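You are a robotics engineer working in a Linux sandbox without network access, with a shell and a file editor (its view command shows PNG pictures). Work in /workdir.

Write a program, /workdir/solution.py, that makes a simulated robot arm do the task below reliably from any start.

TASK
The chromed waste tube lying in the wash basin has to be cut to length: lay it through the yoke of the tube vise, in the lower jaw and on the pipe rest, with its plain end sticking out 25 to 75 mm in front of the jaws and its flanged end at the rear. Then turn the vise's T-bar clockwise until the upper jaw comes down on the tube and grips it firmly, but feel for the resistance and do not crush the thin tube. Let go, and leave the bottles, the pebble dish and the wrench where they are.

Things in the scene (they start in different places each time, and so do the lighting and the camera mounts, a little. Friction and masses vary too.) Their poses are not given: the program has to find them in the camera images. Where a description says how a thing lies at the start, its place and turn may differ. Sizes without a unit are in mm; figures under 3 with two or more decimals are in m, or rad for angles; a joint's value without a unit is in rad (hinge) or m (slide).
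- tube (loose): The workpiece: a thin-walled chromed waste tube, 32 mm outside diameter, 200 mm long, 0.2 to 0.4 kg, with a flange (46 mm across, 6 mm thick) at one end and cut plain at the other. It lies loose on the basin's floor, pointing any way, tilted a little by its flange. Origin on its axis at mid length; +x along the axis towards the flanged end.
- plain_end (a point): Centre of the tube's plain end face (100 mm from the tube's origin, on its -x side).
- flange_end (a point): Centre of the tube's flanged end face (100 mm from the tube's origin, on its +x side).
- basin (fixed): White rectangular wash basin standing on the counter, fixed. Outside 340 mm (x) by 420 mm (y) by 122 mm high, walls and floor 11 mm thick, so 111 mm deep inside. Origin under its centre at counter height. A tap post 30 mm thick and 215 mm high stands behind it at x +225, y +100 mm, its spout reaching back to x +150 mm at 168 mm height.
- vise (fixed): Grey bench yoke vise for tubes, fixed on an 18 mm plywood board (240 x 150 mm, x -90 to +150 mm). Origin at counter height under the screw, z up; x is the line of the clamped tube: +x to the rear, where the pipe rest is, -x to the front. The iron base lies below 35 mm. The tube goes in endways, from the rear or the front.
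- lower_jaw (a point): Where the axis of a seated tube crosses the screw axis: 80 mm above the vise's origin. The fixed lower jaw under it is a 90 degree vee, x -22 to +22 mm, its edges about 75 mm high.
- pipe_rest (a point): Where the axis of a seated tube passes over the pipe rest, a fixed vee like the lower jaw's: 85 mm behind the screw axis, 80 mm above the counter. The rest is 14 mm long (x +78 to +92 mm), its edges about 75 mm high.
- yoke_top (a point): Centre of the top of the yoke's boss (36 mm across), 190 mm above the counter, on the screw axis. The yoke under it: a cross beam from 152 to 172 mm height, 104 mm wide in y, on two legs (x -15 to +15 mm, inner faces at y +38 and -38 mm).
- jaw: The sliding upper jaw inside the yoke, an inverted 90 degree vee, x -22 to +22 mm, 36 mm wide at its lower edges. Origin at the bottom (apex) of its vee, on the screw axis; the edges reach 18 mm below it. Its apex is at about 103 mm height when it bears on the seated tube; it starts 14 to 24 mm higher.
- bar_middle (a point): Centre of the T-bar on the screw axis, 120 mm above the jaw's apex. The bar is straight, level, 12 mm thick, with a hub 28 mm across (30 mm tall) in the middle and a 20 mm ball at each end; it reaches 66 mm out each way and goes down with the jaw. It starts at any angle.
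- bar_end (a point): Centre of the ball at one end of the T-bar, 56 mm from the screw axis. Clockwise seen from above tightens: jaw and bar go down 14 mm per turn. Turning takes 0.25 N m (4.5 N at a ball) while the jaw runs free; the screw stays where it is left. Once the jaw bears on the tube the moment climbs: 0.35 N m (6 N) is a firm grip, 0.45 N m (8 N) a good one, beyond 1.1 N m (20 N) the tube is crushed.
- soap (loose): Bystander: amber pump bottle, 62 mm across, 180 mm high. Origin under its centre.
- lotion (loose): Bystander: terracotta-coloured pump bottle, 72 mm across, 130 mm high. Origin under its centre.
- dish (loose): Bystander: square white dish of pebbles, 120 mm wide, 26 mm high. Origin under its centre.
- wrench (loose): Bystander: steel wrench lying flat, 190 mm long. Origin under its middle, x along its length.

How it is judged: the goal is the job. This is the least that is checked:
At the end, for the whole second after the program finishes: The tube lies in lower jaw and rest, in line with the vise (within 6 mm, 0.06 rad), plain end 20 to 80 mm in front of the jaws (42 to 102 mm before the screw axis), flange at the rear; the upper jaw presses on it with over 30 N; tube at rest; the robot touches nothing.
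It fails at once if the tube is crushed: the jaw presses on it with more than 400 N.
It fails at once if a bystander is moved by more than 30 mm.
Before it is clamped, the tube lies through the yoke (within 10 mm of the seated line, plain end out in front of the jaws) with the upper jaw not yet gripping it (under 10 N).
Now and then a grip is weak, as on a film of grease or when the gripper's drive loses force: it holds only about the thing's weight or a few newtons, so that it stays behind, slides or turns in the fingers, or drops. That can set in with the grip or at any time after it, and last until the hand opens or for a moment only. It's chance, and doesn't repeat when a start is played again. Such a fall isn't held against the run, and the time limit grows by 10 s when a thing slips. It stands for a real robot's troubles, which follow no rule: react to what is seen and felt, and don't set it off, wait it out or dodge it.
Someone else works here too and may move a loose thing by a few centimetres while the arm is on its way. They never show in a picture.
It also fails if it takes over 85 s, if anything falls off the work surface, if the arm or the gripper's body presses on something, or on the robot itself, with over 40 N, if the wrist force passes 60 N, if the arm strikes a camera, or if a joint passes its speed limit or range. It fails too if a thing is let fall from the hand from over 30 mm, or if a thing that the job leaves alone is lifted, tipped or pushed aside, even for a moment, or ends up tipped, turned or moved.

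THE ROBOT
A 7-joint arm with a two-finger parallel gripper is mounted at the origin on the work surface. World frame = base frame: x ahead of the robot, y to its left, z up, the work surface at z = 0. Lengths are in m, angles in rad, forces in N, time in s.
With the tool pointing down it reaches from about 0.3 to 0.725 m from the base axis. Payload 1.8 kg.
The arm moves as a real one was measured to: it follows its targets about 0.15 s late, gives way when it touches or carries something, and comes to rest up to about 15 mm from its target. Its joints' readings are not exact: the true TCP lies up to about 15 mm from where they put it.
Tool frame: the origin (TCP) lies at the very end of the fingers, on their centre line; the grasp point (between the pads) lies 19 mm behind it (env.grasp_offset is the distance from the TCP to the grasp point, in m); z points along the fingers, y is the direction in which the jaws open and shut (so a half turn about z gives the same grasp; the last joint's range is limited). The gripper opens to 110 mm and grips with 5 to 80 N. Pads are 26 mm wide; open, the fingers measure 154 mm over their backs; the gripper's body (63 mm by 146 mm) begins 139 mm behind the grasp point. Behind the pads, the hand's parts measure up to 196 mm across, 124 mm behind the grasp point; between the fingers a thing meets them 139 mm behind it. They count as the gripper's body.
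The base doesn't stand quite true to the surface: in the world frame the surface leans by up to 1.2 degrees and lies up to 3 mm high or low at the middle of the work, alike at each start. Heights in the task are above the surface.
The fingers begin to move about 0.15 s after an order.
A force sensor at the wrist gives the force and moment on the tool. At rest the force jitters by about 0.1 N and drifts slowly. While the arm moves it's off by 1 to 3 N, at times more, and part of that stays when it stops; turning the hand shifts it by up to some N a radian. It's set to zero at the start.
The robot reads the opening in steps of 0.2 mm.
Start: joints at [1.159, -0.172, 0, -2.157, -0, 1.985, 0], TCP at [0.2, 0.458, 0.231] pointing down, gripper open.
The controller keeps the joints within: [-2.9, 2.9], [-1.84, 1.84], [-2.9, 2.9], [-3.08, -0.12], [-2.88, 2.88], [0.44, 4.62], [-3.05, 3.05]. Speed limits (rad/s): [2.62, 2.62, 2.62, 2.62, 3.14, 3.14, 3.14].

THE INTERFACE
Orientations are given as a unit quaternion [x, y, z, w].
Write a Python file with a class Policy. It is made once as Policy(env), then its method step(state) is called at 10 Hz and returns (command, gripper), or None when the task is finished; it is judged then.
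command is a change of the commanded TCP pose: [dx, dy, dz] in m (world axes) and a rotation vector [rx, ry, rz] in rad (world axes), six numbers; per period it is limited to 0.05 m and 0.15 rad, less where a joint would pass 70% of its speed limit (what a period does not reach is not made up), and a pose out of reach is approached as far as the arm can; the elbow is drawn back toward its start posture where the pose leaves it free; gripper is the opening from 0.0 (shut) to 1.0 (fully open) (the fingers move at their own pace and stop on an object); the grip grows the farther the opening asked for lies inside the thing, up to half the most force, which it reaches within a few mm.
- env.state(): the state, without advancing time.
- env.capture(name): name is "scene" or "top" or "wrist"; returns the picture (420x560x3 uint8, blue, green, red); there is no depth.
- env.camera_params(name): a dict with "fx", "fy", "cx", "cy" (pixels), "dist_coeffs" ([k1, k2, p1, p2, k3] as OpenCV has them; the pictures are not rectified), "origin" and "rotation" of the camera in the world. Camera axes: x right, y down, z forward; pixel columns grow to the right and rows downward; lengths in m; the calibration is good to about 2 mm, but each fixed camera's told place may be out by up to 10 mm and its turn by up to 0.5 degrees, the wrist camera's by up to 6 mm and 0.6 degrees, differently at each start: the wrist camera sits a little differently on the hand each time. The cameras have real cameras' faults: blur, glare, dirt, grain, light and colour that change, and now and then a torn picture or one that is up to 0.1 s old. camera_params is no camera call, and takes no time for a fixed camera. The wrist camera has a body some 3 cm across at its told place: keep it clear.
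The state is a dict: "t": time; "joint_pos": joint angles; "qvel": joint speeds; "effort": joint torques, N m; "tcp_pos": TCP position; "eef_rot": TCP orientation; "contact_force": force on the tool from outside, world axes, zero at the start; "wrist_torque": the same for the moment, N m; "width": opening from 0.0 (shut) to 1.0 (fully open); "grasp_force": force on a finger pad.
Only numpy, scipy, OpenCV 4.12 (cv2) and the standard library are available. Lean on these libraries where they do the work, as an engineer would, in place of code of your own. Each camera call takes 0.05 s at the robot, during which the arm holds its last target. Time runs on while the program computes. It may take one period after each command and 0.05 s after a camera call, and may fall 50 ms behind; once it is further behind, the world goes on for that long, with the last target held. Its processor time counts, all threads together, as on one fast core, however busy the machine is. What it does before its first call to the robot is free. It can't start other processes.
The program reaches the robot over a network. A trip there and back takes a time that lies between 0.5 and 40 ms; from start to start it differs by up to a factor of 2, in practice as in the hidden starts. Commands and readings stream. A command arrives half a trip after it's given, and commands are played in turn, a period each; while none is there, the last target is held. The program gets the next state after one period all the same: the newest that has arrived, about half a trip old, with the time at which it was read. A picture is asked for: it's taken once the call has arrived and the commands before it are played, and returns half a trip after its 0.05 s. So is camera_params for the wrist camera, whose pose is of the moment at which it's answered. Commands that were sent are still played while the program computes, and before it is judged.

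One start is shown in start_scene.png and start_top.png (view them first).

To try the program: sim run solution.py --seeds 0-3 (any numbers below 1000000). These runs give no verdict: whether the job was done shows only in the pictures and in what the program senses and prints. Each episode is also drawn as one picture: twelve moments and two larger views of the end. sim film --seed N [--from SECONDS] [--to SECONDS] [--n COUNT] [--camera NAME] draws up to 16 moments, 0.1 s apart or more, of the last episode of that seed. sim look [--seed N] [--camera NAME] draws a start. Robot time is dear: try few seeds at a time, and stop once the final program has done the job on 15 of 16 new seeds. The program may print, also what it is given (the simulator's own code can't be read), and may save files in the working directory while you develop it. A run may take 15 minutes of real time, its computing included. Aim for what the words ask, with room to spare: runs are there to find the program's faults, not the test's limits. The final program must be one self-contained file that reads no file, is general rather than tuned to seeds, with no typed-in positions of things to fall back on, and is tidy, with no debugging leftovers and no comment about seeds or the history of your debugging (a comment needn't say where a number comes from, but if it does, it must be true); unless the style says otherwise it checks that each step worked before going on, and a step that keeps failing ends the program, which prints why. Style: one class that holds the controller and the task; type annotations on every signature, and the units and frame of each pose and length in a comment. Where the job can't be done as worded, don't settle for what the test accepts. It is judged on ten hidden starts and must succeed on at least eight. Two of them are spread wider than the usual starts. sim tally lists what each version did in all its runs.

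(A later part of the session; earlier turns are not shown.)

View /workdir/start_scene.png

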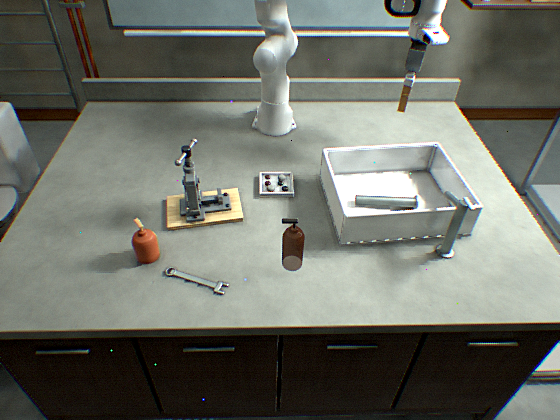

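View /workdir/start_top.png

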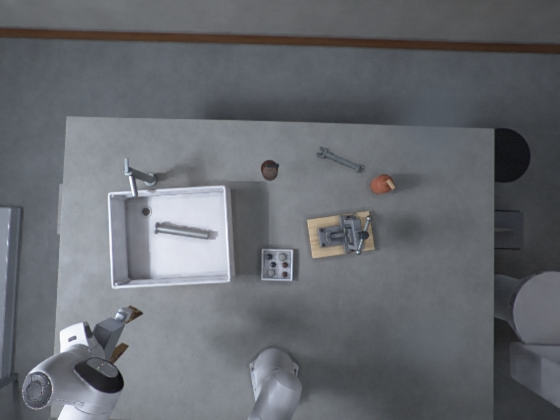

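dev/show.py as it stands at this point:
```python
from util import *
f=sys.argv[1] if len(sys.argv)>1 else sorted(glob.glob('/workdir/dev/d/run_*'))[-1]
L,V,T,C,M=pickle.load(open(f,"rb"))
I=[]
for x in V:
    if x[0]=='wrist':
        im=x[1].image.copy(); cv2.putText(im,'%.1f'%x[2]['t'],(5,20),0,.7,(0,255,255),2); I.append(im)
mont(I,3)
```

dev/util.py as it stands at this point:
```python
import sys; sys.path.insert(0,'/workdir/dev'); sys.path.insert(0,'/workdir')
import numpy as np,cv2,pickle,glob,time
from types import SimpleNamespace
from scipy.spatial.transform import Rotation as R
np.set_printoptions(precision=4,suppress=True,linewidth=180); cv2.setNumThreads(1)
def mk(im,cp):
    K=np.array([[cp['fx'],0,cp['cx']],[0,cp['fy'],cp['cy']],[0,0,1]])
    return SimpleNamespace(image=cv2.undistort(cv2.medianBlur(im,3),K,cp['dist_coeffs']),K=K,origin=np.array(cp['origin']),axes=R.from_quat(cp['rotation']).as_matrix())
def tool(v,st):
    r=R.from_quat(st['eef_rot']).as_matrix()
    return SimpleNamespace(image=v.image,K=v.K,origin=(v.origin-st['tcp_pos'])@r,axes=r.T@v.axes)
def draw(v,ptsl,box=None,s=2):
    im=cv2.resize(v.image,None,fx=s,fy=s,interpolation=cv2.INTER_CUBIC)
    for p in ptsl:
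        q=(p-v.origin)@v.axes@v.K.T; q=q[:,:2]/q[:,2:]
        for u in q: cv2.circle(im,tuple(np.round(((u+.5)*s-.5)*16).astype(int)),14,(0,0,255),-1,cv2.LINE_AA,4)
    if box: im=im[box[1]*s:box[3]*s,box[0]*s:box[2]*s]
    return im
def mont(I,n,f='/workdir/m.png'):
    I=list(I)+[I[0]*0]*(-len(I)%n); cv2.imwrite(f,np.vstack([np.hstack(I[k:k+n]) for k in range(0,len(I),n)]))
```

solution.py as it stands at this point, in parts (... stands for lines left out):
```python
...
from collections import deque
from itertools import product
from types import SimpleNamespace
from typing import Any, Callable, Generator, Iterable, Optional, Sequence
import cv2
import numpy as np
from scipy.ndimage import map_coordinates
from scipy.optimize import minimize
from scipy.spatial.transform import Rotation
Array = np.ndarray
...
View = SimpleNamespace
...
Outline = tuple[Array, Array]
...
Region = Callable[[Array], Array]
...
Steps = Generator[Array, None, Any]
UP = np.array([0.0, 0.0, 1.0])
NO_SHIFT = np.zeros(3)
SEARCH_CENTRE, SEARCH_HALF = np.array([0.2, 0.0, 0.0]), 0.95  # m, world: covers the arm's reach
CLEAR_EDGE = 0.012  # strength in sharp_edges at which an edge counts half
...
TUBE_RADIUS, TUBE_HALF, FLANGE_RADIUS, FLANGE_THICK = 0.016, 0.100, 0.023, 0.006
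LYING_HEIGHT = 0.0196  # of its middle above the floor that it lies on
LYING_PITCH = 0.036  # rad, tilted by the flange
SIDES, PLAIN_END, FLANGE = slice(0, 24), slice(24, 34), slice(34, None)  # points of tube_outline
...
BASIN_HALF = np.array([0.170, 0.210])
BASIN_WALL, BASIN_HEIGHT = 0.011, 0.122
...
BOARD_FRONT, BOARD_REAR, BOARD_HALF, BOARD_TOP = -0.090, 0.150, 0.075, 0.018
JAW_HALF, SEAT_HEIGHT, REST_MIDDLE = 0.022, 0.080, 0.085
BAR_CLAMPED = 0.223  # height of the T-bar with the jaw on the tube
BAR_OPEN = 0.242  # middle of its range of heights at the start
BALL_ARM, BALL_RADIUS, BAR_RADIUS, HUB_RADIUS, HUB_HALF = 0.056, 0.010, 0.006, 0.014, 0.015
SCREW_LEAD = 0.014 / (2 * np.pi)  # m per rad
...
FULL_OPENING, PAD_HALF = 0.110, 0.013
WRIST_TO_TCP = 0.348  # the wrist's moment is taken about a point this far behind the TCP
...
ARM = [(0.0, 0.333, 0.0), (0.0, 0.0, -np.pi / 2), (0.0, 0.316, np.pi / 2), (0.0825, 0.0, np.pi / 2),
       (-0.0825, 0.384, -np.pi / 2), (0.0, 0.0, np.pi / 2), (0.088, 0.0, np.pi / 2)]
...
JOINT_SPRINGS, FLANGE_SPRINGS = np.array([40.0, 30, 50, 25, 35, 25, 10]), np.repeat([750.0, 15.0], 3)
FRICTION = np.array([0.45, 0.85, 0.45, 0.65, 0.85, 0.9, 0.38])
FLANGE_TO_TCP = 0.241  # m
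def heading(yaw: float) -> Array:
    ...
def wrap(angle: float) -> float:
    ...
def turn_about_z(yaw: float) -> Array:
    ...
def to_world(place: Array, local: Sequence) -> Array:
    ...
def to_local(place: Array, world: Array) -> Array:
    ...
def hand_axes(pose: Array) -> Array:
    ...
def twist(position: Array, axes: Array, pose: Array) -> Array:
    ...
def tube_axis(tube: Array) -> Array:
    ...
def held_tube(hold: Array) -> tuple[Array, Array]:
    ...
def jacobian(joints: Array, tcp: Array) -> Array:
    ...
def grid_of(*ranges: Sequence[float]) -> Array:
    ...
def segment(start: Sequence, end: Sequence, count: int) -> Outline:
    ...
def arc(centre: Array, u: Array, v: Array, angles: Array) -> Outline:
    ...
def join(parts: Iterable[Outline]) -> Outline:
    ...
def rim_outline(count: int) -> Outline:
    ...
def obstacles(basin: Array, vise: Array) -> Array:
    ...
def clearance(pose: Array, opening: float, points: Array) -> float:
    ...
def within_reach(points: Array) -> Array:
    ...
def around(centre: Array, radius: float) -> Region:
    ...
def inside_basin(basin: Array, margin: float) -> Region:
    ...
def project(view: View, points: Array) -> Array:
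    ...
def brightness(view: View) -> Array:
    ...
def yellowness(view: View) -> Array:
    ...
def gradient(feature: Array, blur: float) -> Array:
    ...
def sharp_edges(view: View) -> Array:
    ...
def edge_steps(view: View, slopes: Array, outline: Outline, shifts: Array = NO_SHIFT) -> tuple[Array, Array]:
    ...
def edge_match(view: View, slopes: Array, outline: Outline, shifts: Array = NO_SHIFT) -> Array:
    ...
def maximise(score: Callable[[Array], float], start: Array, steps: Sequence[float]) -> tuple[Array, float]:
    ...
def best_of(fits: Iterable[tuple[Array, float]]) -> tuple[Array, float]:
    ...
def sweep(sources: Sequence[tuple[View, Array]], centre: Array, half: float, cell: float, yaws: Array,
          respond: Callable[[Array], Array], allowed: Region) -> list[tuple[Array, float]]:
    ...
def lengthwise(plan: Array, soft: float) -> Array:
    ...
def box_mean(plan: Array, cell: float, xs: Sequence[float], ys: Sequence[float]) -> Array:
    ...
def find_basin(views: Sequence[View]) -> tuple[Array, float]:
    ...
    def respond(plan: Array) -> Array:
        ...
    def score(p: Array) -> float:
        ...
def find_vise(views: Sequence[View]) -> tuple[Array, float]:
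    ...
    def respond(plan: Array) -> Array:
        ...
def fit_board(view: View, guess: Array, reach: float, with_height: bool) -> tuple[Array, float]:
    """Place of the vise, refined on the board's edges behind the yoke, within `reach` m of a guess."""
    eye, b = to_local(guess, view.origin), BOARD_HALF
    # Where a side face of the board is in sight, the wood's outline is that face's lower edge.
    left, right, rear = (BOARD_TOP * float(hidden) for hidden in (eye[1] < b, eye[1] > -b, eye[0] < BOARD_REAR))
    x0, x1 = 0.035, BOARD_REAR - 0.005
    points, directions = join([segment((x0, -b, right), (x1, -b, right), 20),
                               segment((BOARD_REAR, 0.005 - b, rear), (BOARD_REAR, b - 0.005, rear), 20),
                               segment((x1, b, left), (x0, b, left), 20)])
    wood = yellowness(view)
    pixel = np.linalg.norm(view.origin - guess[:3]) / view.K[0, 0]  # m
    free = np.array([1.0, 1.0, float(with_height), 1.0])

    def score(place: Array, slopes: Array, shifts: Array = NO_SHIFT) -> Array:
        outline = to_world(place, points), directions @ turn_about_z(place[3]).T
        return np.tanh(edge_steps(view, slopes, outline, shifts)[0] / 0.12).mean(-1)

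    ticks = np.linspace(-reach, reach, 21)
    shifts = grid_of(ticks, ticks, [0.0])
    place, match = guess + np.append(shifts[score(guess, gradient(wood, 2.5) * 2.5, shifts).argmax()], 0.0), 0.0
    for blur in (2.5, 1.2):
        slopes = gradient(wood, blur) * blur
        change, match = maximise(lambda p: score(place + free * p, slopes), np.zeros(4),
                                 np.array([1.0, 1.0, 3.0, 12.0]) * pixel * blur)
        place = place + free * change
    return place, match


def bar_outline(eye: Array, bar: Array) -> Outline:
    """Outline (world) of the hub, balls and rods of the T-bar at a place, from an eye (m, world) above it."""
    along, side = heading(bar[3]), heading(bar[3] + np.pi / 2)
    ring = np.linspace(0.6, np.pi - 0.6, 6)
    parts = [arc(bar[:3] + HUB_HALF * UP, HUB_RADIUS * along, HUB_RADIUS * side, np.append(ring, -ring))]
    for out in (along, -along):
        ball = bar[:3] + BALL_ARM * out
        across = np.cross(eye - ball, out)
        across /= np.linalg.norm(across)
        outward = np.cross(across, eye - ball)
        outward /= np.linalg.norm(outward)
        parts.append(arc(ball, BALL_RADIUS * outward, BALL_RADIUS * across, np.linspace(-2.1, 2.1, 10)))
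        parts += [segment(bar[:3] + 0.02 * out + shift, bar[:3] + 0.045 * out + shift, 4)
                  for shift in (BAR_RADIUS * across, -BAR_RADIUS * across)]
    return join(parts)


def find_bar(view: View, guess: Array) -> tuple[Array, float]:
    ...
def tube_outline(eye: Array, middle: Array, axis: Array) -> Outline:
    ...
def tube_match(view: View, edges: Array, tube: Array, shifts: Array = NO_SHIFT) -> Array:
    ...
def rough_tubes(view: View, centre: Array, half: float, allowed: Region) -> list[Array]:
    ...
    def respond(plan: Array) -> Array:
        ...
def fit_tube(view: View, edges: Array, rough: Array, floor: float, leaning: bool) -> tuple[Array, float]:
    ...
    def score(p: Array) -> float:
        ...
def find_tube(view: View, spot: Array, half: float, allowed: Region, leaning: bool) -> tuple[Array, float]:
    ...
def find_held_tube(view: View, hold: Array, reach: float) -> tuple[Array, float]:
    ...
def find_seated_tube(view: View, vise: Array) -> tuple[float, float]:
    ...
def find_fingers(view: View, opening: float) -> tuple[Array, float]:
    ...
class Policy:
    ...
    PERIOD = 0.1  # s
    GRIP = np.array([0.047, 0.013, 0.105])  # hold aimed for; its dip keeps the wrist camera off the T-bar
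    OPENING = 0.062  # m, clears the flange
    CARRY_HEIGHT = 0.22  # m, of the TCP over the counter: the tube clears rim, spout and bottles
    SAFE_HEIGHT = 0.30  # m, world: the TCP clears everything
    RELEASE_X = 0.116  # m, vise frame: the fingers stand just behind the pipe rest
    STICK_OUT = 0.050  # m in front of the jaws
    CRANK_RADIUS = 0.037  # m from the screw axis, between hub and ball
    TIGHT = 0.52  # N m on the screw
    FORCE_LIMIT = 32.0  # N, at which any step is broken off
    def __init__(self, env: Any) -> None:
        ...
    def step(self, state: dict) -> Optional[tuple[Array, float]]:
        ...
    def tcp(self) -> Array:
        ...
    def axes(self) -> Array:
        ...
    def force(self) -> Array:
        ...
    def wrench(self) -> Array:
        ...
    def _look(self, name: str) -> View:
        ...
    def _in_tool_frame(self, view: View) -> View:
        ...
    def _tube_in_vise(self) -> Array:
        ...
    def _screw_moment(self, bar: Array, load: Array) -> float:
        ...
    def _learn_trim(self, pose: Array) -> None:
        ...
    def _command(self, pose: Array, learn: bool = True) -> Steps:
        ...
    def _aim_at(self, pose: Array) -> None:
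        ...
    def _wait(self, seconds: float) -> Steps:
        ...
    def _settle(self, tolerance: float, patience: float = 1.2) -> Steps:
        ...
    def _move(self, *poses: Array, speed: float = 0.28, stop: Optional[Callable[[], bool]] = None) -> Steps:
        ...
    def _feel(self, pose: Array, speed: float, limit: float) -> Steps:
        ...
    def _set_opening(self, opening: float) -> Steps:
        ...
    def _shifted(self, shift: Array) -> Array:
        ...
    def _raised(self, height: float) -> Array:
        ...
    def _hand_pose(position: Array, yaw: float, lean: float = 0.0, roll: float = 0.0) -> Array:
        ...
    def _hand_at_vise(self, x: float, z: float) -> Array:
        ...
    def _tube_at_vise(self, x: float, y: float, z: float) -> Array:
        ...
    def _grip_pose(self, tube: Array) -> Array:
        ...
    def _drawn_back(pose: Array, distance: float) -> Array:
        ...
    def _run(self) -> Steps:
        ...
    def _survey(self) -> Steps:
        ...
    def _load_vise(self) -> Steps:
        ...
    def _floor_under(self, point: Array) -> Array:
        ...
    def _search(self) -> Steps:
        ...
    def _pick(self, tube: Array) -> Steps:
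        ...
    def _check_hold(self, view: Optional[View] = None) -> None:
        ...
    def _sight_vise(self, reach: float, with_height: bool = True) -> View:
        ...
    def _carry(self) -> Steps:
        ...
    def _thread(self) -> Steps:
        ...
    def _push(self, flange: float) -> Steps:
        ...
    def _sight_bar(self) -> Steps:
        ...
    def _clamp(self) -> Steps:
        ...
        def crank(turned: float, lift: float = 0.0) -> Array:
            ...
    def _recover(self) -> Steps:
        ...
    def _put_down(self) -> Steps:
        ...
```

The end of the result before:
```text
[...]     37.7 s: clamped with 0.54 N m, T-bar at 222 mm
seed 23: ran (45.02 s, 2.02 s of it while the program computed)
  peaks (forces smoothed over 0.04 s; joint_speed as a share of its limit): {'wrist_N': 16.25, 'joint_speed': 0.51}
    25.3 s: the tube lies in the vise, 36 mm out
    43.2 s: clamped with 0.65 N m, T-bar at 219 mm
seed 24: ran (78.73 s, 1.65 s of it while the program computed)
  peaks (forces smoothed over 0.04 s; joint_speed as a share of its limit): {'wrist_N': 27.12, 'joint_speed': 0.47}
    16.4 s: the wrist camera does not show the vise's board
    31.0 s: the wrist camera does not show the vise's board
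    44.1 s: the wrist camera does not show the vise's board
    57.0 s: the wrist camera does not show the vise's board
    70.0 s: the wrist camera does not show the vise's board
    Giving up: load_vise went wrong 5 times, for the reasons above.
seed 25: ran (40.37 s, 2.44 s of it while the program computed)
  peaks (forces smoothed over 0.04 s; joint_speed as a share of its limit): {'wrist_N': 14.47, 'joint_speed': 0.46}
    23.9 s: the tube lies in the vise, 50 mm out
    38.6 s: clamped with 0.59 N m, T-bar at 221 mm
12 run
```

```bash
cd /workdir; for s in 16 23 24; do awk "/^seed $s:/{p=1;print;next} /^seed/{p=0} p" dev/o1.txt | awk 'NR<45 || /run_/'; done; python3 dev/show.py $(awk "/^seed 24:/{p=1;next} /^seed/{p=0} p" dev/o1.txt | grep -o '/workdir.*pk'); python3 -c "
import cv2;i=cv2.imread('m.png');cv2.imwrite('m.png',i[:1260])"
```

View /workdir/m.png

```text
seed 16: ran (58.25 s, 2.52 s of it while the program computed)
  peaks (forces smoothed over 0.04 s; joint_speed as a share of its limit): {'wrist_N': 17.22, 'joint_speed': 0.47}
  printed:
       # 0.000 find_basin [0.4881 0.3577 0.     0.2414] 0.594
       # 0.000 fit_board [ 0.581  -0.2117  0.      1.4799] 0.440
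       # 0.000 fit_board [ 0.599  -0.1948  0.      1.4795] 0.543
       # 0.000 find_vise [ 0.599  -0.1948  0.      1.4795] 0.490
       # 0.767 find_fingers [-0.0023 -0.0009 -0.0034] 0.208
       # 2.725 find_tube [0.4644 0.3818 0.0443 1.4338 0.036 ] 0.378
       # 6.892 find_tube [0.4597 0.3888 0.0404 1.4412 0.036 ] 0.555
       # 8.575 feel False err [0.0002 0.0003 0.002 ] [-1.1  2.9 -0.7] 
       # 9.233 find_held_tube [0.048  0.0125 0.1027] 0.394
       # 10.383 find_held_tube [0.0475 0.0125 0.1027] 0.464
       # 13.142 fit_board [ 0.5895 -0.2043  0.0107  1.4603] 0.389
       # 13.142 find_held_tube [0.0365 0.0125 0.1027] 0.185
       # 13.192 find_held_tube [0.056  0.0125 0.1027] 0.182
    13.2 s: the tube has moved in the fingers
       # 18.492 feel True err [ 0.0002 -0.0002  0.0208] [-1.4  3.4  0.7] [0.5481 0.1625 0.0477]
       # 18.692 feel False err [ 0.0007 -0.0006 -0.0002] [-1.1  2.7  0.9] [0.5486 0.162  0.0405]
       # 18.892 feel False err [0.0038 0.0004 0.0099] [-0.6  3.   0.8] [0.5504 0.1592 0.0435]
       # 19.092 feel False err [ 0.0022 -0.      0.0155] [-1.   3.3  1.1] [0.5499 0.1606 0.0422]
       # 21.350 find_tube [0.4869 0.3578 0.04   1.4812 0.036 ] 0.526
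       # 22.825 feel False err [0.0003 0.0002 0.0022] [-0.2  3.2 -0.7] 
       # 23.483 find_held_tube [0.047  0.0126 0.103 ] 0.394
       # 24.633 find_held_tube [0.046  0.0126 0.103 ] 0.486
       # 27.292 fit_board [ 0.59   -0.205   0.0119  1.4597] 0.383
       # 27.292 find_held_tube [0.046  0.0126 0.103 ] 0.387
       # 28.942 fit_board [ 0.5919 -0.2034  0.0087  1.4617] 0.365
       # 28.942 find_held_tube [0.046  0.0126 0.103 ] 0.265
       # 30.242 feel True err [-0.0006  0.0017  0.0143] [-1.6  2.9 -1.3] [0.1396 0.0006 0.0803]
       # 31.542 feel True err [0.0047 0.0514 0.0004] [-0.9 11.4 -2.5] [0.1206 0.0011 0.0904]
       # 32.000 find_held_tube [0.046  0.0126 0.103 ] 0.309
       # 34.400 feel False err [0.0003 0.0049 0.0001] [-0.9  3.6 -2.7] [0.074  0.0002 0.0944]
       # 35.400 feel True err [0.0013 0.0003 0.0042] [-0.9  3.6  2.7] [ 0.0694 -0.0014  0.0805]
       # 35.450 find_held_tube [0.046  0.0126 0.103 ] 0.227
       # 36.950 feel False err [-0.003  -0.0077  0.0013] [-0.8  3.6 -1.1] 
       # 38.850 feel False err [ 0.0026  0.004  -0.0013] [-1.2  4.3 -0.1] 
       # 41.608 fit_board [ 0.5916 -0.2094  0.0087  1.4587] 0.317
       # 41.608 find_seated_tube 0.047 0.447
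    41.6 s: the tube lies in the vise, 47 mm out
       # 41.733 find_bar [ 0.5928 -0.2059  0.2432  0.7652] 0.403
       # 41.733 find_bar [ 0.5923 -0.2056  0.2566  0.7604] 0.492
       # 44.083 feel False err [-0.0003  0.0011  0.0032] [-1.   3.4 -1.2] 
       # 56.433 find_bar [ 0.5929 -0.2052  0.2319  2.9956] 0.437
       # /workdir/dev/d/run_1799215450061.pk
seed 23: ran (45.02 s, 2.02 s of it while the program computed)
  peaks (forces smoothed over 0.04 s; joint_speed as a share of its limit): {'wrist_N': 16.25, 'joint_speed': 0.51}
  printed:
       # 0.000 find_basin [ 0.5011  0.3003  0.     -0.0887] 0.693
       # 0.000 fit_board [ 0.5772 -0.257   0.      1.3474] 0.501
       # 0.000 fit_board [ 0.5762 -0.246   0.      1.3482] 0.743
       # 0.000 find_vise [ 0.5762 -0.246   0.      1.3482] 0.525
       # 0.783 find_fingers [-0.0008  0.0009 -0.0046] 0.204
       # 2.842 find_tube [ 0.52    0.2937  0.0418 -1.053   0.036 ] 0.408
       # 5.600 find_tube [ 0.52    0.2987  0.0388 -1.0541  0.036 ] 0.530
       # 7.158 feel False err [0.0005 0.0003 0.0023] [-1.4  1.5  0.2] 
       # 7.817 find_held_tube [0.0475 0.0129 0.1107] 0.373
       # 8.967 find_held_tube [0.0465 0.0129 0.1107] 0.384
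       # 12.525 fit_board [ 0.579  -0.2478  0.0168  1.3147] 0.228
       # 12.525 find_held_tube [0.047  0.0129 0.1107] 0.264
       # 14.375 fit_board [ 0.5823 -0.2497  0.0138  1.322 ] 0.241
       # 14.375 find_held_tube [0.046  0.0129 0.1107] 0.305
       # 15.875 feel True err [-0.0006  0.0025  0.0104] [-5.4 -0.9 -1.1] [0.1403 0.0011 0.0763]
       # 18.175 feel False err [0.0015 0.0059 0.    ] [-4.1 -1.6 -3.5] [ 0.0746 -0.      0.0863]
       # 19.075 feel True err [ 0.0005 -0.0005  0.0039] [-3.7 -1.4  0.5] [ 0.0682 -0.0008  0.0763]
       # 19.133 find_held_tube [0.047  0.0129 0.1107] 0.233
       # 20.633 feel False err [-0.0053 -0.0083  0.0006] [-4.  -1.2  0.4] 
       # 22.533 feel False err [ 0.0021  0.0036 -0.0003] [-5.  -1.5 -0.2] 
       # 25.283 fit_board [ 0.5801 -0.2671  0.0138  1.3156] 0.129
       # 25.283 find_seated_tube 0.036 0.347
    25.3 s: the tube lies in the vise, 36 mm out
       # 26.117 find_bar [ 0.5839 -0.2515  0.2552  1.0463] 0.480
       # 26.117 find_bar [ 0.5839 -0.2516  0.2558  1.0421] 0.480
       # 28.492 feel False err [-0.0002  0.0007  0.0032] [-4.8 -2.2 -1. ] 
       # 43.242 find_bar [ 0.5849 -0.2533  0.2329  2.8718] 0.507
       # 43.242 find_bar [ 0.5849 -0.2533  0.233   2.8714] 0.507
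    43.2 s: clamped with 0.65 N m, T-bar at 219 mm
       # /workdir/dev/d/run_1799215508013.pk
seed 24: ran (78.73 s, 1.65 s of it while the program computed)
  peaks (forces smoothed over 0.04 s; joint_speed as a share of its limit): {'wrist_N': 27.12, 'joint_speed': 0.47}
  printed:
       # 0.000 find_basin [ 0.5632  0.3001  0.     -0.1838] 0.645
       # 0.000 fit_board [ 0.4736 -0.2121  0.      1.593 ] 0.519
       # 0.000 fit_board [ 0.4787 -0.2237  0.      1.5599] 0.721
       # 0.000 find_vise [ 0.4787 -0.2237  0.      1.5599] 0.591
       # 0.742 find_fingers [ 0.0059 -0.0048  0.0022] 0.221
       # 3.392 find_tube [ 0.5846  0.327   0.0413 -0.7804  0.036 ] 0.460
       # 6.850 find_tube [ 0.5827  0.3287  0.0397 -0.7795  0.036 ] 0.593
       # 8.425 feel False err [0.0002 0.0004 0.0022] [ 0.3 -1.6 -0.3] 
       # 9.075 find_held_tube [0.048  0.0125 0.1063] 0.456
       # 10.233 find_held_tube [0.0475 0.0125 0.1063] 0.521
       # 13.783 fit_board [ 0.4882 -0.2659 -0.0273  1.5293] 0.105
       # 13.783 find_held_tube [0.048  0.0125 0.1063] 0.348
       # 16.342 fit_board [ 0.502  -0.263  -0.0526  1.5471] 0.127
       # 16.392 fit_board [ 0.5021 -0.2731 -0.052   1.5479] 0.130
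       # 16.442 fit_board [ 0.502  -0.274  -0.0526  1.5484] 0.126
    16.4 s: the wrist camera does not show the vise's board
       # 22.942 feel True err [ 0.0005 -0.0002  0.007 ] [ 0.8 -1.4  2.6] [ 0.5693 -0.052   0.0715]
       # 23.142 feel False err [0.0015 0.0007 0.0028] [ 1.9 -0.3  1.5] [ 0.5703 -0.0528  0.0719]
       # 23.342 feel False err [0.0017 0.001  0.0054] [ 1.9 -0.  -0.1] [ 0.5707 -0.0529  0.0721]
       # 23.542 feel False err [0.0014 0.0008 0.0074] [2.2 0.3 0.7] [ 0.5705 -0.0526  0.0718]
       # 25.700 find_tube [0.5646 0.3023 0.0375 1.5286 0.036 ] 0.462
       # 27.175 feel False err [0.0003 0.0001 0.0022] [ 1.7 -0.  -1. ] 
       # 27.825 find_held_tube [0.048  0.0125 0.1038] 0.294
       # 28.983 find_held_tube [0.0475 0.0125 0.1038] 0.382
       # 30.933 fit_board [ 0.473  -0.2609 -0.0394  1.5651] 0.086
       # 30.992 fit_board [ 0.4712 -0.2622 -0.0418  1.5458] 0.091
       # 31.042 fit_board [ 0.4717 -0.2618 -0.0379  1.5554] 0.083
    31.0 s: the wrist camera does not show the vise's board
       # 36.542 feel False err [-0.0004  0.0002  0.0033] [ 1.6  0.4 -4.1] [ 0.5696 -0.0511  0.068 ]
       # 38.792 find_tube [0.5643 0.299  0.0435 1.5217 0.036 ] 0.433
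       # 40.267 feel False err [0.0004 0.0003 0.0023] [ 2.3 -0.8 -0.7] 
       # 40.925 find_held_tube [0.0475 0.0124 0.1047] 0.269
       # 42.075 find_held_tube [0.045  0.0124 0.1047] 0.332
       # 44.033 fit_board [ 0.4743 -0.2592 -0.0356  1.5669] 0.088
       # 44.083 fit_board [ 0.4733 -0.2605 -0.0377  1.5687] 0.083
       # 44.142 fit_board [ 0.4739 -0.2601 -0.0318  1.5705] 0.086
    44.1 s: the wrist camera does not show the vise's board
       # 49.542 feel False err [-0.0005  0.0001  0.0095] [ 1.8  0.1 -3. ] [ 0.5695 -0.051   0.074 ]
       # 51.692 find_tube [0.5642 0.3034 0.0379 1.5253 0.036 ] 0.486
       # 53.158 feel False err [ 0.0003 -0.0004  0.0022] [ 1.9 -0.1 -0.4] 
       # 53.817 find_held_tube [0.047  0.0128 0.1037] 0.315
       # /workdir/dev/d/run_1799215543121.pk
```

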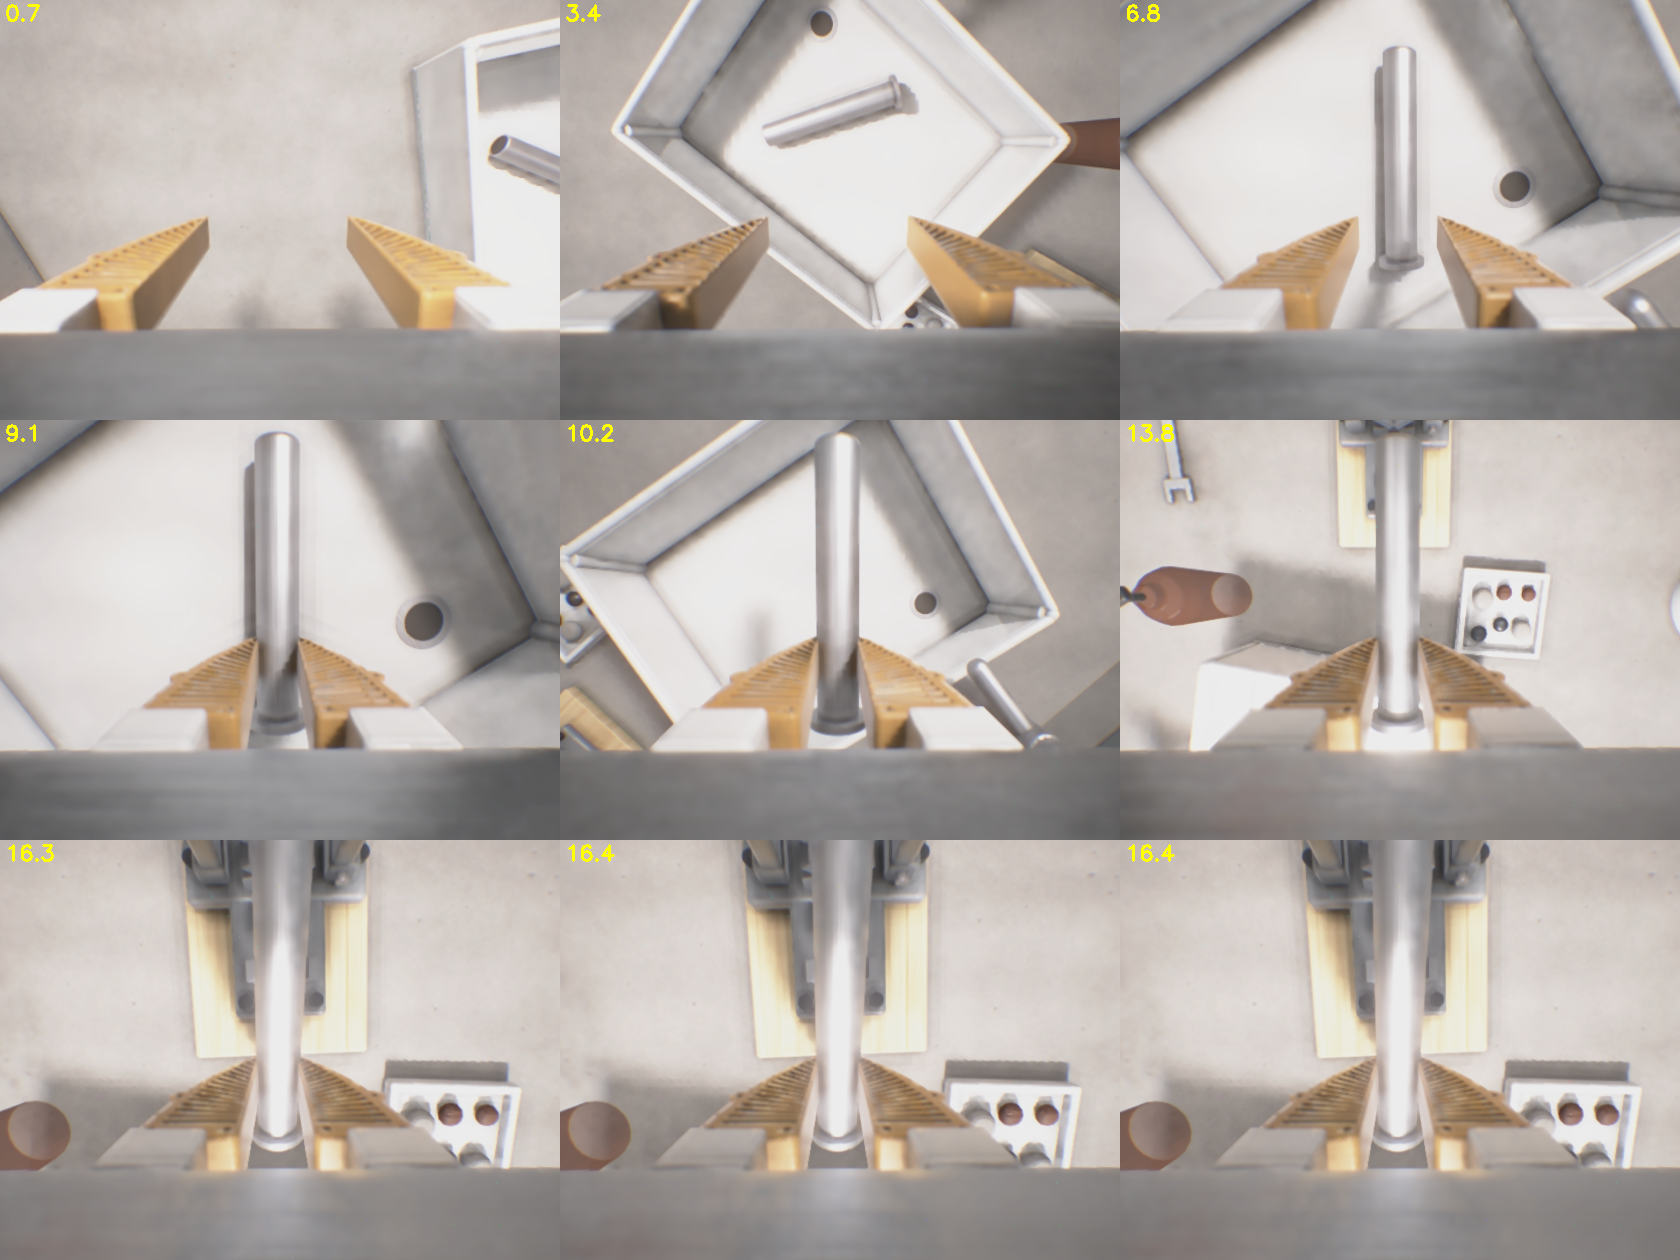

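```bash
cd /workdir; cat > dev/rs.py <<'E'
from util import *
import re
def runs(txt):
    return {int(m[0]):m[1] for m in re.findall(r'seed (\d+): (?:ran|stopped)(?:(?!\nseed).)*?(/workdir/dev/d/run_\d+.pk)',open(txt).read(),re.S)}
def load(f):
    try: return pickle.load(open(f,'rb'))
    except FileNotFoundError: return pickle.load(open(f.replace('/d/','/old/'),'rb'))
E
cat > dev/t4.py <<'E'
from rs import *
from solution import *
Rn=runs('/workdir/dev/o1.txt');I=[]
for s,ix in((24,(2,3)),(23,(2,3,4)),(16,(2,))):
    C=[c for c in load(Rn[s])[3] if c[0]=='fit_board']
    for i in ix:
        v=C[i][1][0];y=np.clip(60+yellowness(v)*600,0,255).astype(np.uint8)
        I.append(np.hstack([v.image[:360,130:430],cv2.cvtColor(y,8)[:360,130:430]]))
mont(I,3)
E
python3 dev/t4.py
```

View /workdir/m.png

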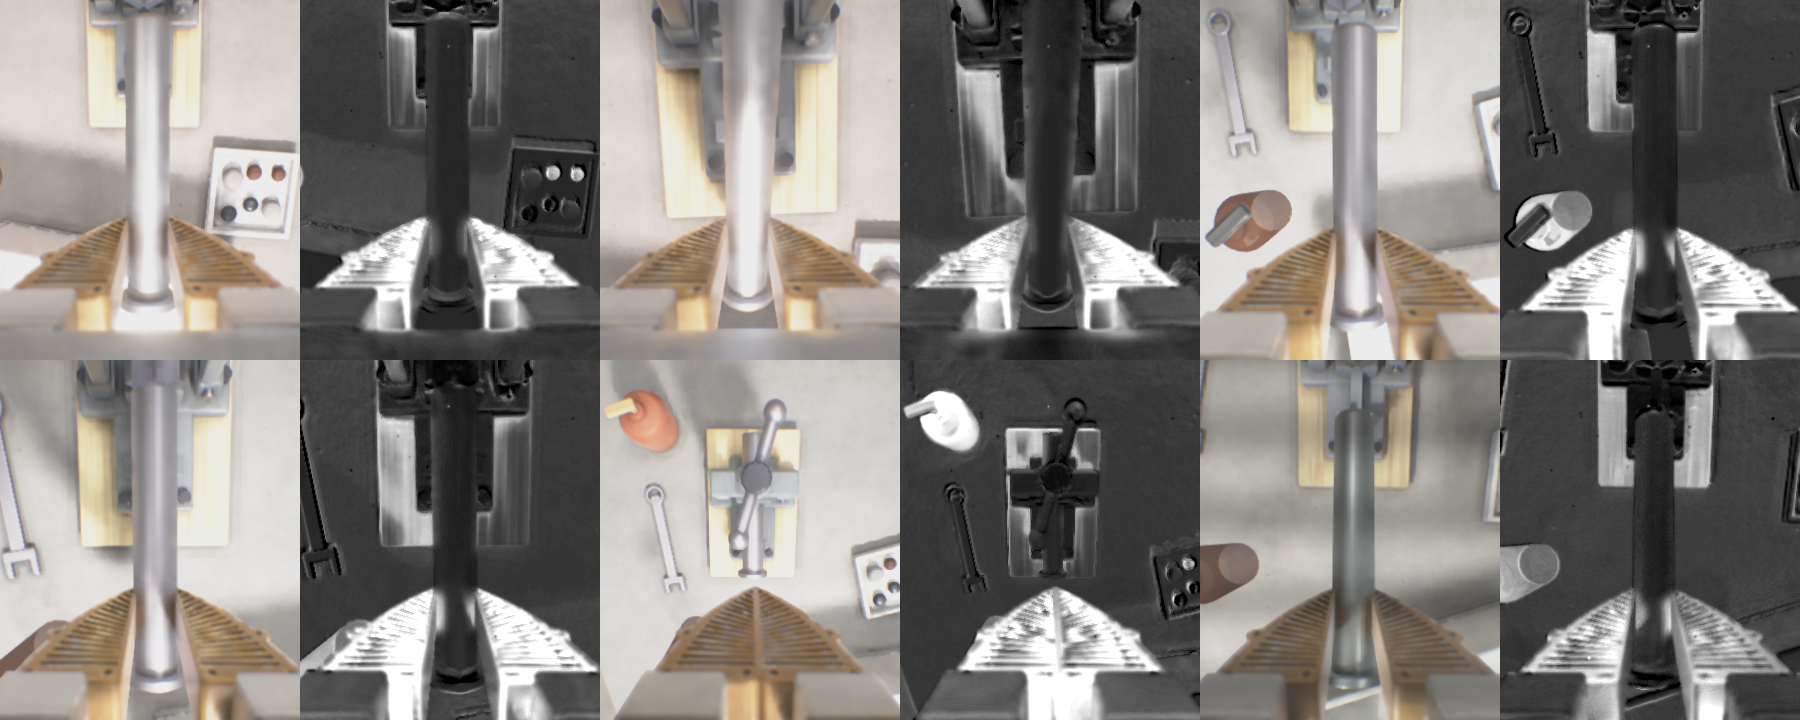

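```bash
cd /workdir; python3 - <<'E'
s=open('solution.py').read()
a=s.index('    x0, x1 = 0.035, BOARD_REAR'); b=s.index('def bar_outline(')
s=s[:a]+'''    x0, x1 = 0.035, BOARD_REAR - 0.005
    points, directions = join([segment((x0, -b, right), (x1, -b, right), 20),
                               segment((BOARD_REAR, 0.005 - b, rear), (BOARD_REAR, -0.03, rear), 10),
                               segment((BOARD_REAR, 0.03, rear), (BOARD_REAR, b - 0.005, rear), 10),
                               segment((x1, b, left), (x0, b, left), 20)])
    tint = yellowness(view)

    # First by areas, which holds for pale wood too: wood just inside all three edges, and none outside.
    wood = np.clip(cv2.blur(tint, (3, 3)) / 0.08, 0, 1)
    inward = np.cross(UP, directions) / np.linalg.norm(directions, axis=1, keepdims=True)
    ticks = np.arange(-reach, reach + 1e-6, 0.002)
    shifts = grid_of(ticks, ticks, [0.0])

    def wood_at(depth: float) -> Array:
        pixels = project(view, to_world(guess, points + depth * inward) + shifts[:, None])
        return map_coordinates(wood, np.moveaxis(pixels, -1, 0)[::-1], order=1)

    sides = (sum(wood_at(d) - wood_at(-d) for d in (0.003, 0.008)) / 2).reshape(len(shifts), 3, -1).mean(-1)
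    matches = (sides.mean(-1) + sides.min(-1)) / 2
    place = guess + np.append(shifts[matches.argmax()], 0.0)

    pixel = np.linalg.norm(view.origin - guess[:3]) / view.K[0, 0]  # m
    free = np.array([1.0, 1.0, float(with_height), 1.0])

    def score(change: Array) -> float:
        moved = place + free * change
        outline = to_world(moved, points), directions @ turn_about_z(moved[3]).T
        return np.tanh(edge_steps(view, slopes, outline)[0] / 0.08).mean()

    for blur in (2.0, 1.2):
        slopes = gradient(tint, blur) * blur
        place = place + free * maximise(score, np.zeros(4), np.array([0.7, 0.7, 2.0, 10.0]) * pixel * blur)[0]
    return place, matches.max()


'''+s[b:]
open('solution.py','w').write(s)
E
cat > dev/t5.py <<'E'
from rs import *
from solution import *
Rn=runs('/workdir/dev/o1.txt')
for s,f in Rn.items():
    C=[c for c in load(f)[3] if c[0]=='fit_board']
    print(s)
    for c in C[:5 if s!=24 else 3]:
        t0=time.time();r=fit_board(*c[1]);print('   ',c[2][0],'%.2f'%c[2][1],r[0]-c[2][0],'%.2f %.2fs'%(r[1],time.time()-t0))
L,V,T,C,M=load(Rn[16]);vise=[v for v in V if 31<v[2]['t']<33][0]
for st,p,tr,o in L:
    if 29<st['t']<35.6:
        A=R.from_quat(st['eef_rot']).as_matrix();c,a=held_tube(vise[3])
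        print('%.1f'%st['t'],to_local(vise[4],st['tcp_pos']+A@(c-.1*a)),(st['contact_force']@turn_about_z(vise[4][3])).round(1),(st['wrist_torque']@turn_about_z(vise[4][3])).round(2),st['grasp_force'])
E
python3 dev/t5.py
```

```text
14
    [ 0.5226 -0.2961  0.      1.7784] 0.47 [ 0.0003 -0.0004  0.      0.0022] 0.47 0.02s
    [ 0.5239 -0.2969  0.      1.7652] 0.65 [-0.0005  0.0002  0.     -0.0045] 0.59 0.02s
    [ 0.5274 -0.3086  0.0146  1.7489] 0.37 [0.0001 0.0001 0.0002 0.0021] 0.55 0.03s
    [ 0.5285 -0.3042  0.0111  1.7509] 0.35 [-0.0001 -0.     -0.     -0.0006] 0.90 0.01s
    [ 0.5283 -0.311   0.0111  1.7434] 0.35 [-0.0003  0.0003  0.     -0.0035] 0.85 0.01s
15
    [ 0.4945 -0.2474  0.      1.3154] 0.50 [ 0.0002 -0.0001  0.      0.0032] 0.41 0.01s
    [ 0.4977 -0.2483  0.      1.3276] 0.66 [ 0.0004 -0.0001  0.      0.0034] 0.69 0.02s
    [ 0.4986 -0.2512  0.0112  1.2885] 0.41 [ 0.0003 -0.0001  0.0004  0.0029] 0.63 0.03s
    [ 0.4996 -0.2503  0.0083  1.2906] 0.42 [ 0.      0.     -0.0001  0.0003] 0.93 0.02s
    [ 0.5008 -0.2545  0.0083  1.2883] 0.32 [ 0.0003 -0.0002  0.      0.0039] 0.72 0.01s
16
    [ 0.581  -0.2117  0.      1.4799] 0.44 [-0.      0.0002  0.      0.0004] 0.28 0.01s
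    [ 0.599  -0.1948  0.      1.4795] 0.54 [ 0.0004 -0.0004  0.      0.0026] 0.47 0.01s
    [ 0.5895 -0.2043  0.0107  1.4603] 0.39 [ 0.0001 -0.      0.      0.0011] 0.62 0.02s
    [ 0.59   -0.205   0.0119  1.4597] 0.38 [ 0.0001  0.0001 -0.0001  0.0015] 0.76 0.03s
    [ 0.5919 -0.2034  0.0087  1.4617] 0.37 [-0.     -0.0001  0.0001 -0.0004] 0.93 0.01s
17
    [ 0.57   -0.2639  0.      1.5012] 0.46 [-0.0001  0.0003  0.     -0.0009] 0.42 0.01s
    [ 0.5817 -0.2954  0.      1.4703] 0.37 [-0.0375  0.0452  0.     -0.0047] 0.05 0.02s
    [ 0.5806 -0.2785  0.0127  1.4686] 0.35 [ 0.0001 -0.0001  0.0001  0.001 ] 0.54 0.03s
    [ 0.5835 -0.2734  0.0113  1.4702] 0.38 [-0.0001  0.     -0.0001 -0.0007] 0.93 0.01s
    [ 0.5825 -0.2806  0.0113  1.4587] 0.38 [0.     0.     0.     0.0002] 0.89 0.02s
18
    [ 0.4849 -0.2708  0.      1.3503] 0.22 [ 0.0002  0.001   0.     -0.0022] 0.41 0.02s
    [ 0.492  -0.2705  0.      1.3327] 0.69 [ 0.0011 -0.0006  0.      0.0069] 0.59 0.01s
    [ 0.4827 -0.2809  0.0129  1.3093] 0.34 [ 0.0001 -0.     -0.0002  0.0007] 0.73 0.02s
    [ 0.4846 -0.2791  0.0114  1.3113] 0.37 [ 0.     -0.     -0.0001  0.0001] 0.94 0.01s
    [ 0.4836 -0.2837  0.0114  1.2972] 0.36 [0.0001 0.0001 0.     0.0005] 0.69 0.02s
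19
    [ 0.5788 -0.1713  0.      1.3252] 0.53 [ 0.     -0.0001  0.      0.0005] 0.43 0.02s
    [ 0.5609 -0.1515  0.      1.2915] 0.29 [-0.0049 -0.0028  0.     -0.0424] 0.19 0.02s
    [ 0.5695 -0.1844  0.0124  1.2918] 0.43 [0.0002 0.     0.0001 0.0024] 0.62 0.03s
    [ 0.5716 -0.183   0.0107  1.2965] 0.42 [-0.      0.     -0.0001 -0.0007] 0.93 0.01s
    [ 0.5744 -0.1904  0.0107  1.2959] 0.44 [-0.0003 -0.0003  0.     -0.0033] 0.88 0.01s
20
    [ 0.4738 -0.2374  0.      1.5691] 0.50 [-0.0001 -0.      0.      0.0001] 0.33 0.01s
    [ 0.4763 -0.2322  0.      1.5221] 0.69 [-0.0002 -0.0002  0.     -0.0064] 0.46 0.01s
    [ 0.4804 -0.2297  0.0114  1.5521] 0.40 [ 0.0001 -0.      0.0003  0.0014] 0.58 0.02s
    [ 0.483  -0.2281  0.0098  1.5642] 0.42 [0.0001 0.     0.     0.0006] 0.87 0.01s
    [ 0.4826 -0.2333  0.0098  1.5505] 0.40 [-0.      0.      0.     -0.0001] 0.79 0.01s
21
    [ 0.5067 -0.275   0.      1.3368] 0.43 [-0.     -0.0001  0.     -0.0002] 0.30 0.01s
    [ 0.4931 -0.2867  0.      1.3572] 0.49 [-0.      0.0001  0.      0.0009] 0.47 0.01s
    [ 0.5002 -0.2864  0.0123  1.3157] 0.36 [ 0.0001 -0.0001  0.0001  0.002 ] 0.56 0.02s
    [ 0.5032 -0.2845  0.0107  1.3214] 0.37 [ 0.     -0.      0.0002  0.0006] 0.88 0.01s
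    [ 0.5005 -0.2903  0.0107  1.3081] 0.36 [ 0. -0.  0. -0.] 0.81 0.01s
22
    [ 0.54   -0.3354  0.      1.6688] 0.41 [-0.     -0.0001  0.     -0.0019] 0.35 0.01s
    [ 0.5307 -0.328   0.      1.6502] 0.69 [-0.0001 -0.      0.     -0.0011] 0.47 0.01s
    [ 0.5424 -0.3375  0.0163  1.6243] 0.36 [-0.0004  0.0003  0.0002 -0.0029] 0.53 0.03s
    [ 0.5483 -0.3347  0.0122  1.6433] 0.37 [-0.     -0.0001 -0.0001 -0.0004] 0.95 0.01s
    [ 0.5472 -0.3423  0.0122  1.6414] 0.35 [ 0.0002 -0.0001  0.      0.0021] 0.86 0.01s
23
    [ 0.5772 -0.257   0.      1.3474] 0.50 [-0.     -0.0001  0.     -0.0002] 0.34 0.01s
    [ 0.5762 -0.246   0.      1.3482] 0.74 [0.0006 0.0001 0.     0.0013] 0.55 0.01s
    [ 0.579  -0.2478  0.0168  1.3147] 0.23 [-0.0001  0.0002  0.0003 -0.0017] 0.27 0.03s
    [ 0.5823 -0.2497  0.0138  1.322 ] 0.24 [-0.      0.0001 -0.     -0.0004] 0.45 0.01s
    [ 0.5801 -0.2671  0.0138  1.3156] 0.13 [0.0037 0.0131 0.     0.0031] 0.20 0.01s
24
    [ 0.4736 -0.2121  0.      1.593 ] 0.52 [-0.0001  0.0001  0.     -0.0015] 0.34 0.02s
    [ 0.4787 -0.2237  0.      1.5599] 0.72 [ 0.0002 -0.      0.     -0.0002] 0.52 0.02s
    [ 0.4882 -0.2659 -0.0273  1.5293] 0.10 [-0.0171  0.0409 -0.0095  0.0161] 0.27 0.03s
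25
    [ 0.5052 -0.3413  0.      1.4999] 0.42 [0.0004 0.0005 0.     0.0041] 0.37 0.01s
    [ 0.5082 -0.3412  0.      1.4829] 0.52 [0.0006 0.0001 0.     0.0077] 0.72 0.01s
    [ 0.5174 -0.3456  0.0152  1.4765] 0.37 [-0.0001  0.      0.0001  0.0002] 0.56 0.03s
    [ 0.5176 -0.3427  0.0112  1.4766] 0.35 [ 0.0002 -0.      0.0001  0.0013] 0.93 0.01s
    [ 0.5162 -0.3499  0.0112  1.4648] 0.36 [-0.      0.      0.      0.0002] 0.85 0.01s
29.0 [0.0427 0.0003 0.1005] [ 2.7  1.3 -3.3] [-0.05 -0.57 -0.06] 39.99959557285422
29.1 [0.0427 0.0004 0.1003] [ 3.   1.4 -3. ] [-0.04 -0.57 -0.05] 39.99944610040018
29.2 [0.0427 0.0006 0.1001] [ 3.2  0.8 -2.7] [-0.08 -0.58 -0.05] 39.99947640416394
29.3 [0.0425 0.0016 0.099 ] [ 2.9  0.9 -3.3] [-0.09 -0.56 -0.05] 39.999458527274214
29.4 [0.042  0.0032 0.0971] [ 2.9  2.  -2.9] [-0.04 -0.58 -0.05] 39.99951242843338
29.5 [0.0411 0.0037 0.0946] [ 2.9  1.5 -3.9] [-0.06 -0.56 -0.06] 39.999484875465896
29.6 [0.0404 0.0034 0.0917] [ 3.1  1.6 -3. ] [-0.07 -0.58 -0.05] 39.99954957341913
29.7 [0.04   0.0026 0.0887] [ 2.7  1.1 -3.1] [-0.08 -0.58 -0.05] 39.99961724399782
29.8 [0.0399 0.0016 0.0861] [ 3.2  1.4 -2.9] [-0.1  -0.58 -0.03] 39.99874766275752
29.9 [0.0398 0.0004 0.0841] [ 2.8  0.8 -2. ] [-0.07 -0.53 -0.09] 39.99730996123105
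30.0 [0.0397 0.0003 0.0825] [ 3.2  0.8 -2.1] [ 0.05 -0.51 -0.1 ] 39.99790535073409
30.1 [0.0397 0.0003 0.0814] [ 2.9  1.8 -1.8] [ 0.08 -0.48 -0.11] 39.998123646086015
30.2 [0.0396 0.0002 0.0802] [ 2.7  1.9 -1.3] [ 0.11 -0.47 -0.13] 39.99834266345346
30.3 [0.0395 0.0002 0.079 ] [ 3.3  1.8 -1.8] [-0.01 -0.48 -0.06] 39.99875681761296
30.4 [ 0.0392 -0.0004  0.0796] [ 3.9  3.1 -1. ] [ 0.46 -0.5  -0.24] 40.00812548036265
30.5 [ 0.0378 -0.0004  0.0824] [ 3.2  2.7 -2.1] [ 0.23 -0.56 -0.15] 40.0139435201973
30.6 [ 0.0352 -0.0008  0.0868] [ 1.3  1.2 -2.5] [-0.1  -0.57 -0.04] 40.00151403582947
30.7 [ 0.0332 -0.0017  0.0899] [ 2.3  1.1 -2.3] [-0.14 -0.51 -0.03] 40.00066924020359
30.8 [ 0.0327 -0.0015  0.0904] [ 2.   1.  -2.8] [-0.09 -0.54 -0.06] 40.000864852572136
30.9 [ 0.0334 -0.0011  0.0903] [ 2.4  1.6 -3.4] [-0.08 -0.59 -0.05] 40.00105884043876
31.0 [ 0.0341 -0.001   0.0901] [ 3.2  0.7 -3.1] [-0.14 -0.64 -0.04] 40.00102587878189
31.1 [0.033  0.0002 0.0894] [ 3.2  0.6 -2.9] [-0.12 -0.71 -0.05] 40.000943230251096
31.2 [0.029  0.0023 0.0888] [ 3.3  1.5 -3.3] [-0.08 -0.68 -0.06] 40.0011064652881
31.3 [0.0227 0.0036 0.089 ] [ 3.2  1.8 -3.6] [-0.09 -0.59 -0.06] 40.00098616212142
31.4 [0.0211 0.0025 0.0896] [ 6.8  1.8 -2.7] [ 0.1  -1.99 -0.24] 40.02088045602477
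31.5 [0.0206 0.0015 0.0898] [11.2  2.1 -2.5] [ 0.33 -3.26 -0.4 ] 40.06665997678056
31.6 [0.0205 0.001  0.0895] [11.   2.2 -1.9] [ 0.41 -3.47 -0.43] 40.10785302429031
31.7 [0.0218 0.0002 0.0898] [ 1.8  0.9 -2.9] [-0.06 -0.4  -0.04] 39.99927016235631
31.8 [ 0.0256 -0.0004  0.0903] [ 2.6  0.8 -3. ] [-0.03 -0.49 -0.05] 39.99969637407844
31.9 [ 0.0315 -0.0009  0.0911] [ 3.2  0.9 -2.7] [-0.03 -0.65 -0.06] 39.99968722452991
32.1 [ 0.0358 -0.002   0.0922] [ 3.7  1.1 -2.5] [-0.08 -0.71 -0.05] 39.999640708115294
32.2 [ 0.0351 -0.0004  0.0931] [ 1.9  0.6 -2.6] [-0.02 -0.59 -0.06] 39.99968612632529
32.3 [0.0342 0.0014 0.095 ] [ 3.1  0.7 -2.9] [-0.03 -0.63 -0.07] 39.99964128133399
32.4 [0.033  0.0019 0.0966] [ 2.8  0.6 -3. ] [-0.08 -0.6  -0.06] 39.99955321656785
32.5 [0.0316 0.0021 0.0969] [ 2.7  1.2 -3.3] [-0.06 -0.57 -0.06] 39.999492876413
32.6 [0.0307 0.002  0.0961] [ 2.8  1.6 -2.8] [-0.08 -0.58 -0.05] 39.9995885083041
32.7 [0.0305 0.0016 0.0949] [ 2.5  1.1 -3.3] [-0.09 -0.59 -0.05] 39.9996794148683
32.8 [0.0305 0.0012 0.0942] [ 2.5  1.  -3. ] [-0.1  -0.59 -0.06] 39.999620194498675
32.9 [0.0306 0.0009 0.0941] [ 2.6  1.2 -3.4] [-0.09 -0.6  -0.05] 39.9995919592601
33.0 [0.0306 0.0005 0.0944] [ 2.6  1.4 -3. ] [-0.11 -0.61 -0.06] 39.99953177281611
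33.1 [0.0306 0.0003 0.0946] [ 2.4  1.1 -2.9] [-0.11 -0.61 -0.04] 39.99962114252753
33.2 [0.03   0.     0.0946] [ 2.8  1.4 -2.9] [-0.03 -0.72 -0.05] 39.99966933020005
33.3 [ 0.0268 -0.0019  0.0944] [ 3.6  0.7 -3.9] [-0.08 -0.7  -0.05] 39.99949375584265
33.4 [ 0.0213 -0.0042  0.0935] [ 2.3  1.1 -3. ] [-0.1  -0.6  -0.04] 39.99969432009607
33.5 [ 0.0154 -0.0053  0.0924] [ 2.   1.1 -2.9] [-0.05 -0.55 -0.07] 39.99969661593809
33.6 [ 0.0105 -0.0052  0.0919] [ 3.2  1.  -3.2] [-0.06 -0.54 -0.06] 39.99898065580851
33.7 [ 0.0067 -0.0047  0.0922] [ 3.1  1.5 -2.9] [-0.06 -0.59 -0.04] 39.99985264145721
33.8 [ 0.003  -0.0041  0.0931] [ 2.4  1.2 -2.8] [-0.05 -0.6  -0.05] 39.99971499034302
33.9 [-0.0012 -0.0033  0.094 ] [ 3.4  1.6 -3.3] [-0.05 -0.61 -0.05] 39.99969431762338
34.0 [-0.0059 -0.0024  0.0946] [ 3.1  1.1 -3.4] [-0.05 -0.59 -0.05] 39.99964482062808
34.1 [-0.011  -0.0015  0.0949] [ 2.5  1.7 -3.7] [-0.05 -0.59 -0.05] 39.99967496541842
34.2 [-0.0161 -0.0008  0.0948] [ 2.9  1.1 -4. ] [-0.07 -0.61 -0.05] 39.99964602350758
34.3 [-0.0212 -0.0003  0.0947] [ 3.5  0.5 -2.6] [-0.06 -0.58 -0.06] 39.99973317553781
34.4 [-0.026  -0.      0.0946] [ 3.4  1.2 -2.7] [-0.07 -0.56 -0.05] 39.99969035016363
34.5 [-0.0296  0.0002  0.0946] [ 2.   0.6 -3.7] [-0.08 -0.5  -0.05] 39.99963184522471
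34.6 [-0.0308  0.0005  0.0944] [ 3.   1.1 -2.9] [-0.11 -0.52 -0.04] 39.99959614497811
34.7 [-0.0308  0.0012  0.0936] [ 2.3  1.1 -2.7] [-0.08 -0.53 -0.05] 39.999667147046125
34.8 [-0.0307  0.0019  0.0922] [ 3.1  1.6 -3. ] [-0.08 -0.54 -0.06] 39.99964130210458
34.9 [-0.0306  0.0024  0.0906] [ 3.1  1.7 -2.8] [-0.08 -0.54 -0.03] 39.99909977435266
35.0 [-0.0305  0.0022  0.089 ] [ 2.4  1.  -3.1] [-0.14 -0.52 -0.01] 39.99831258621953
35.1 [-0.0303  0.0013  0.0872] [ 2.4  1.  -2.8] [-0.18 -0.48  0.02] 39.99990272067404
35.2 [-0.0303  0.0003  0.0848] [ 3.7  1.  -2.5] [-0.25 -0.47  0.04] 40.00414958979371
35.3 [-0.0304 -0.0007  0.0822] [ 3.5  0.4 -1.9] [-0.17 -0.53 -0.01] 40.00711526597797
35.4 [-0.0306 -0.0017  0.0805] [3.5 1.3 2.7] [ 0.16 -0.57 -0.08] 40.000874013214144
35.5 [-0.0306 -0.0017  0.0805] [3.5 2.1 2.7] [ 0.25 -0.48 -0.13] 40.00025152300026
```

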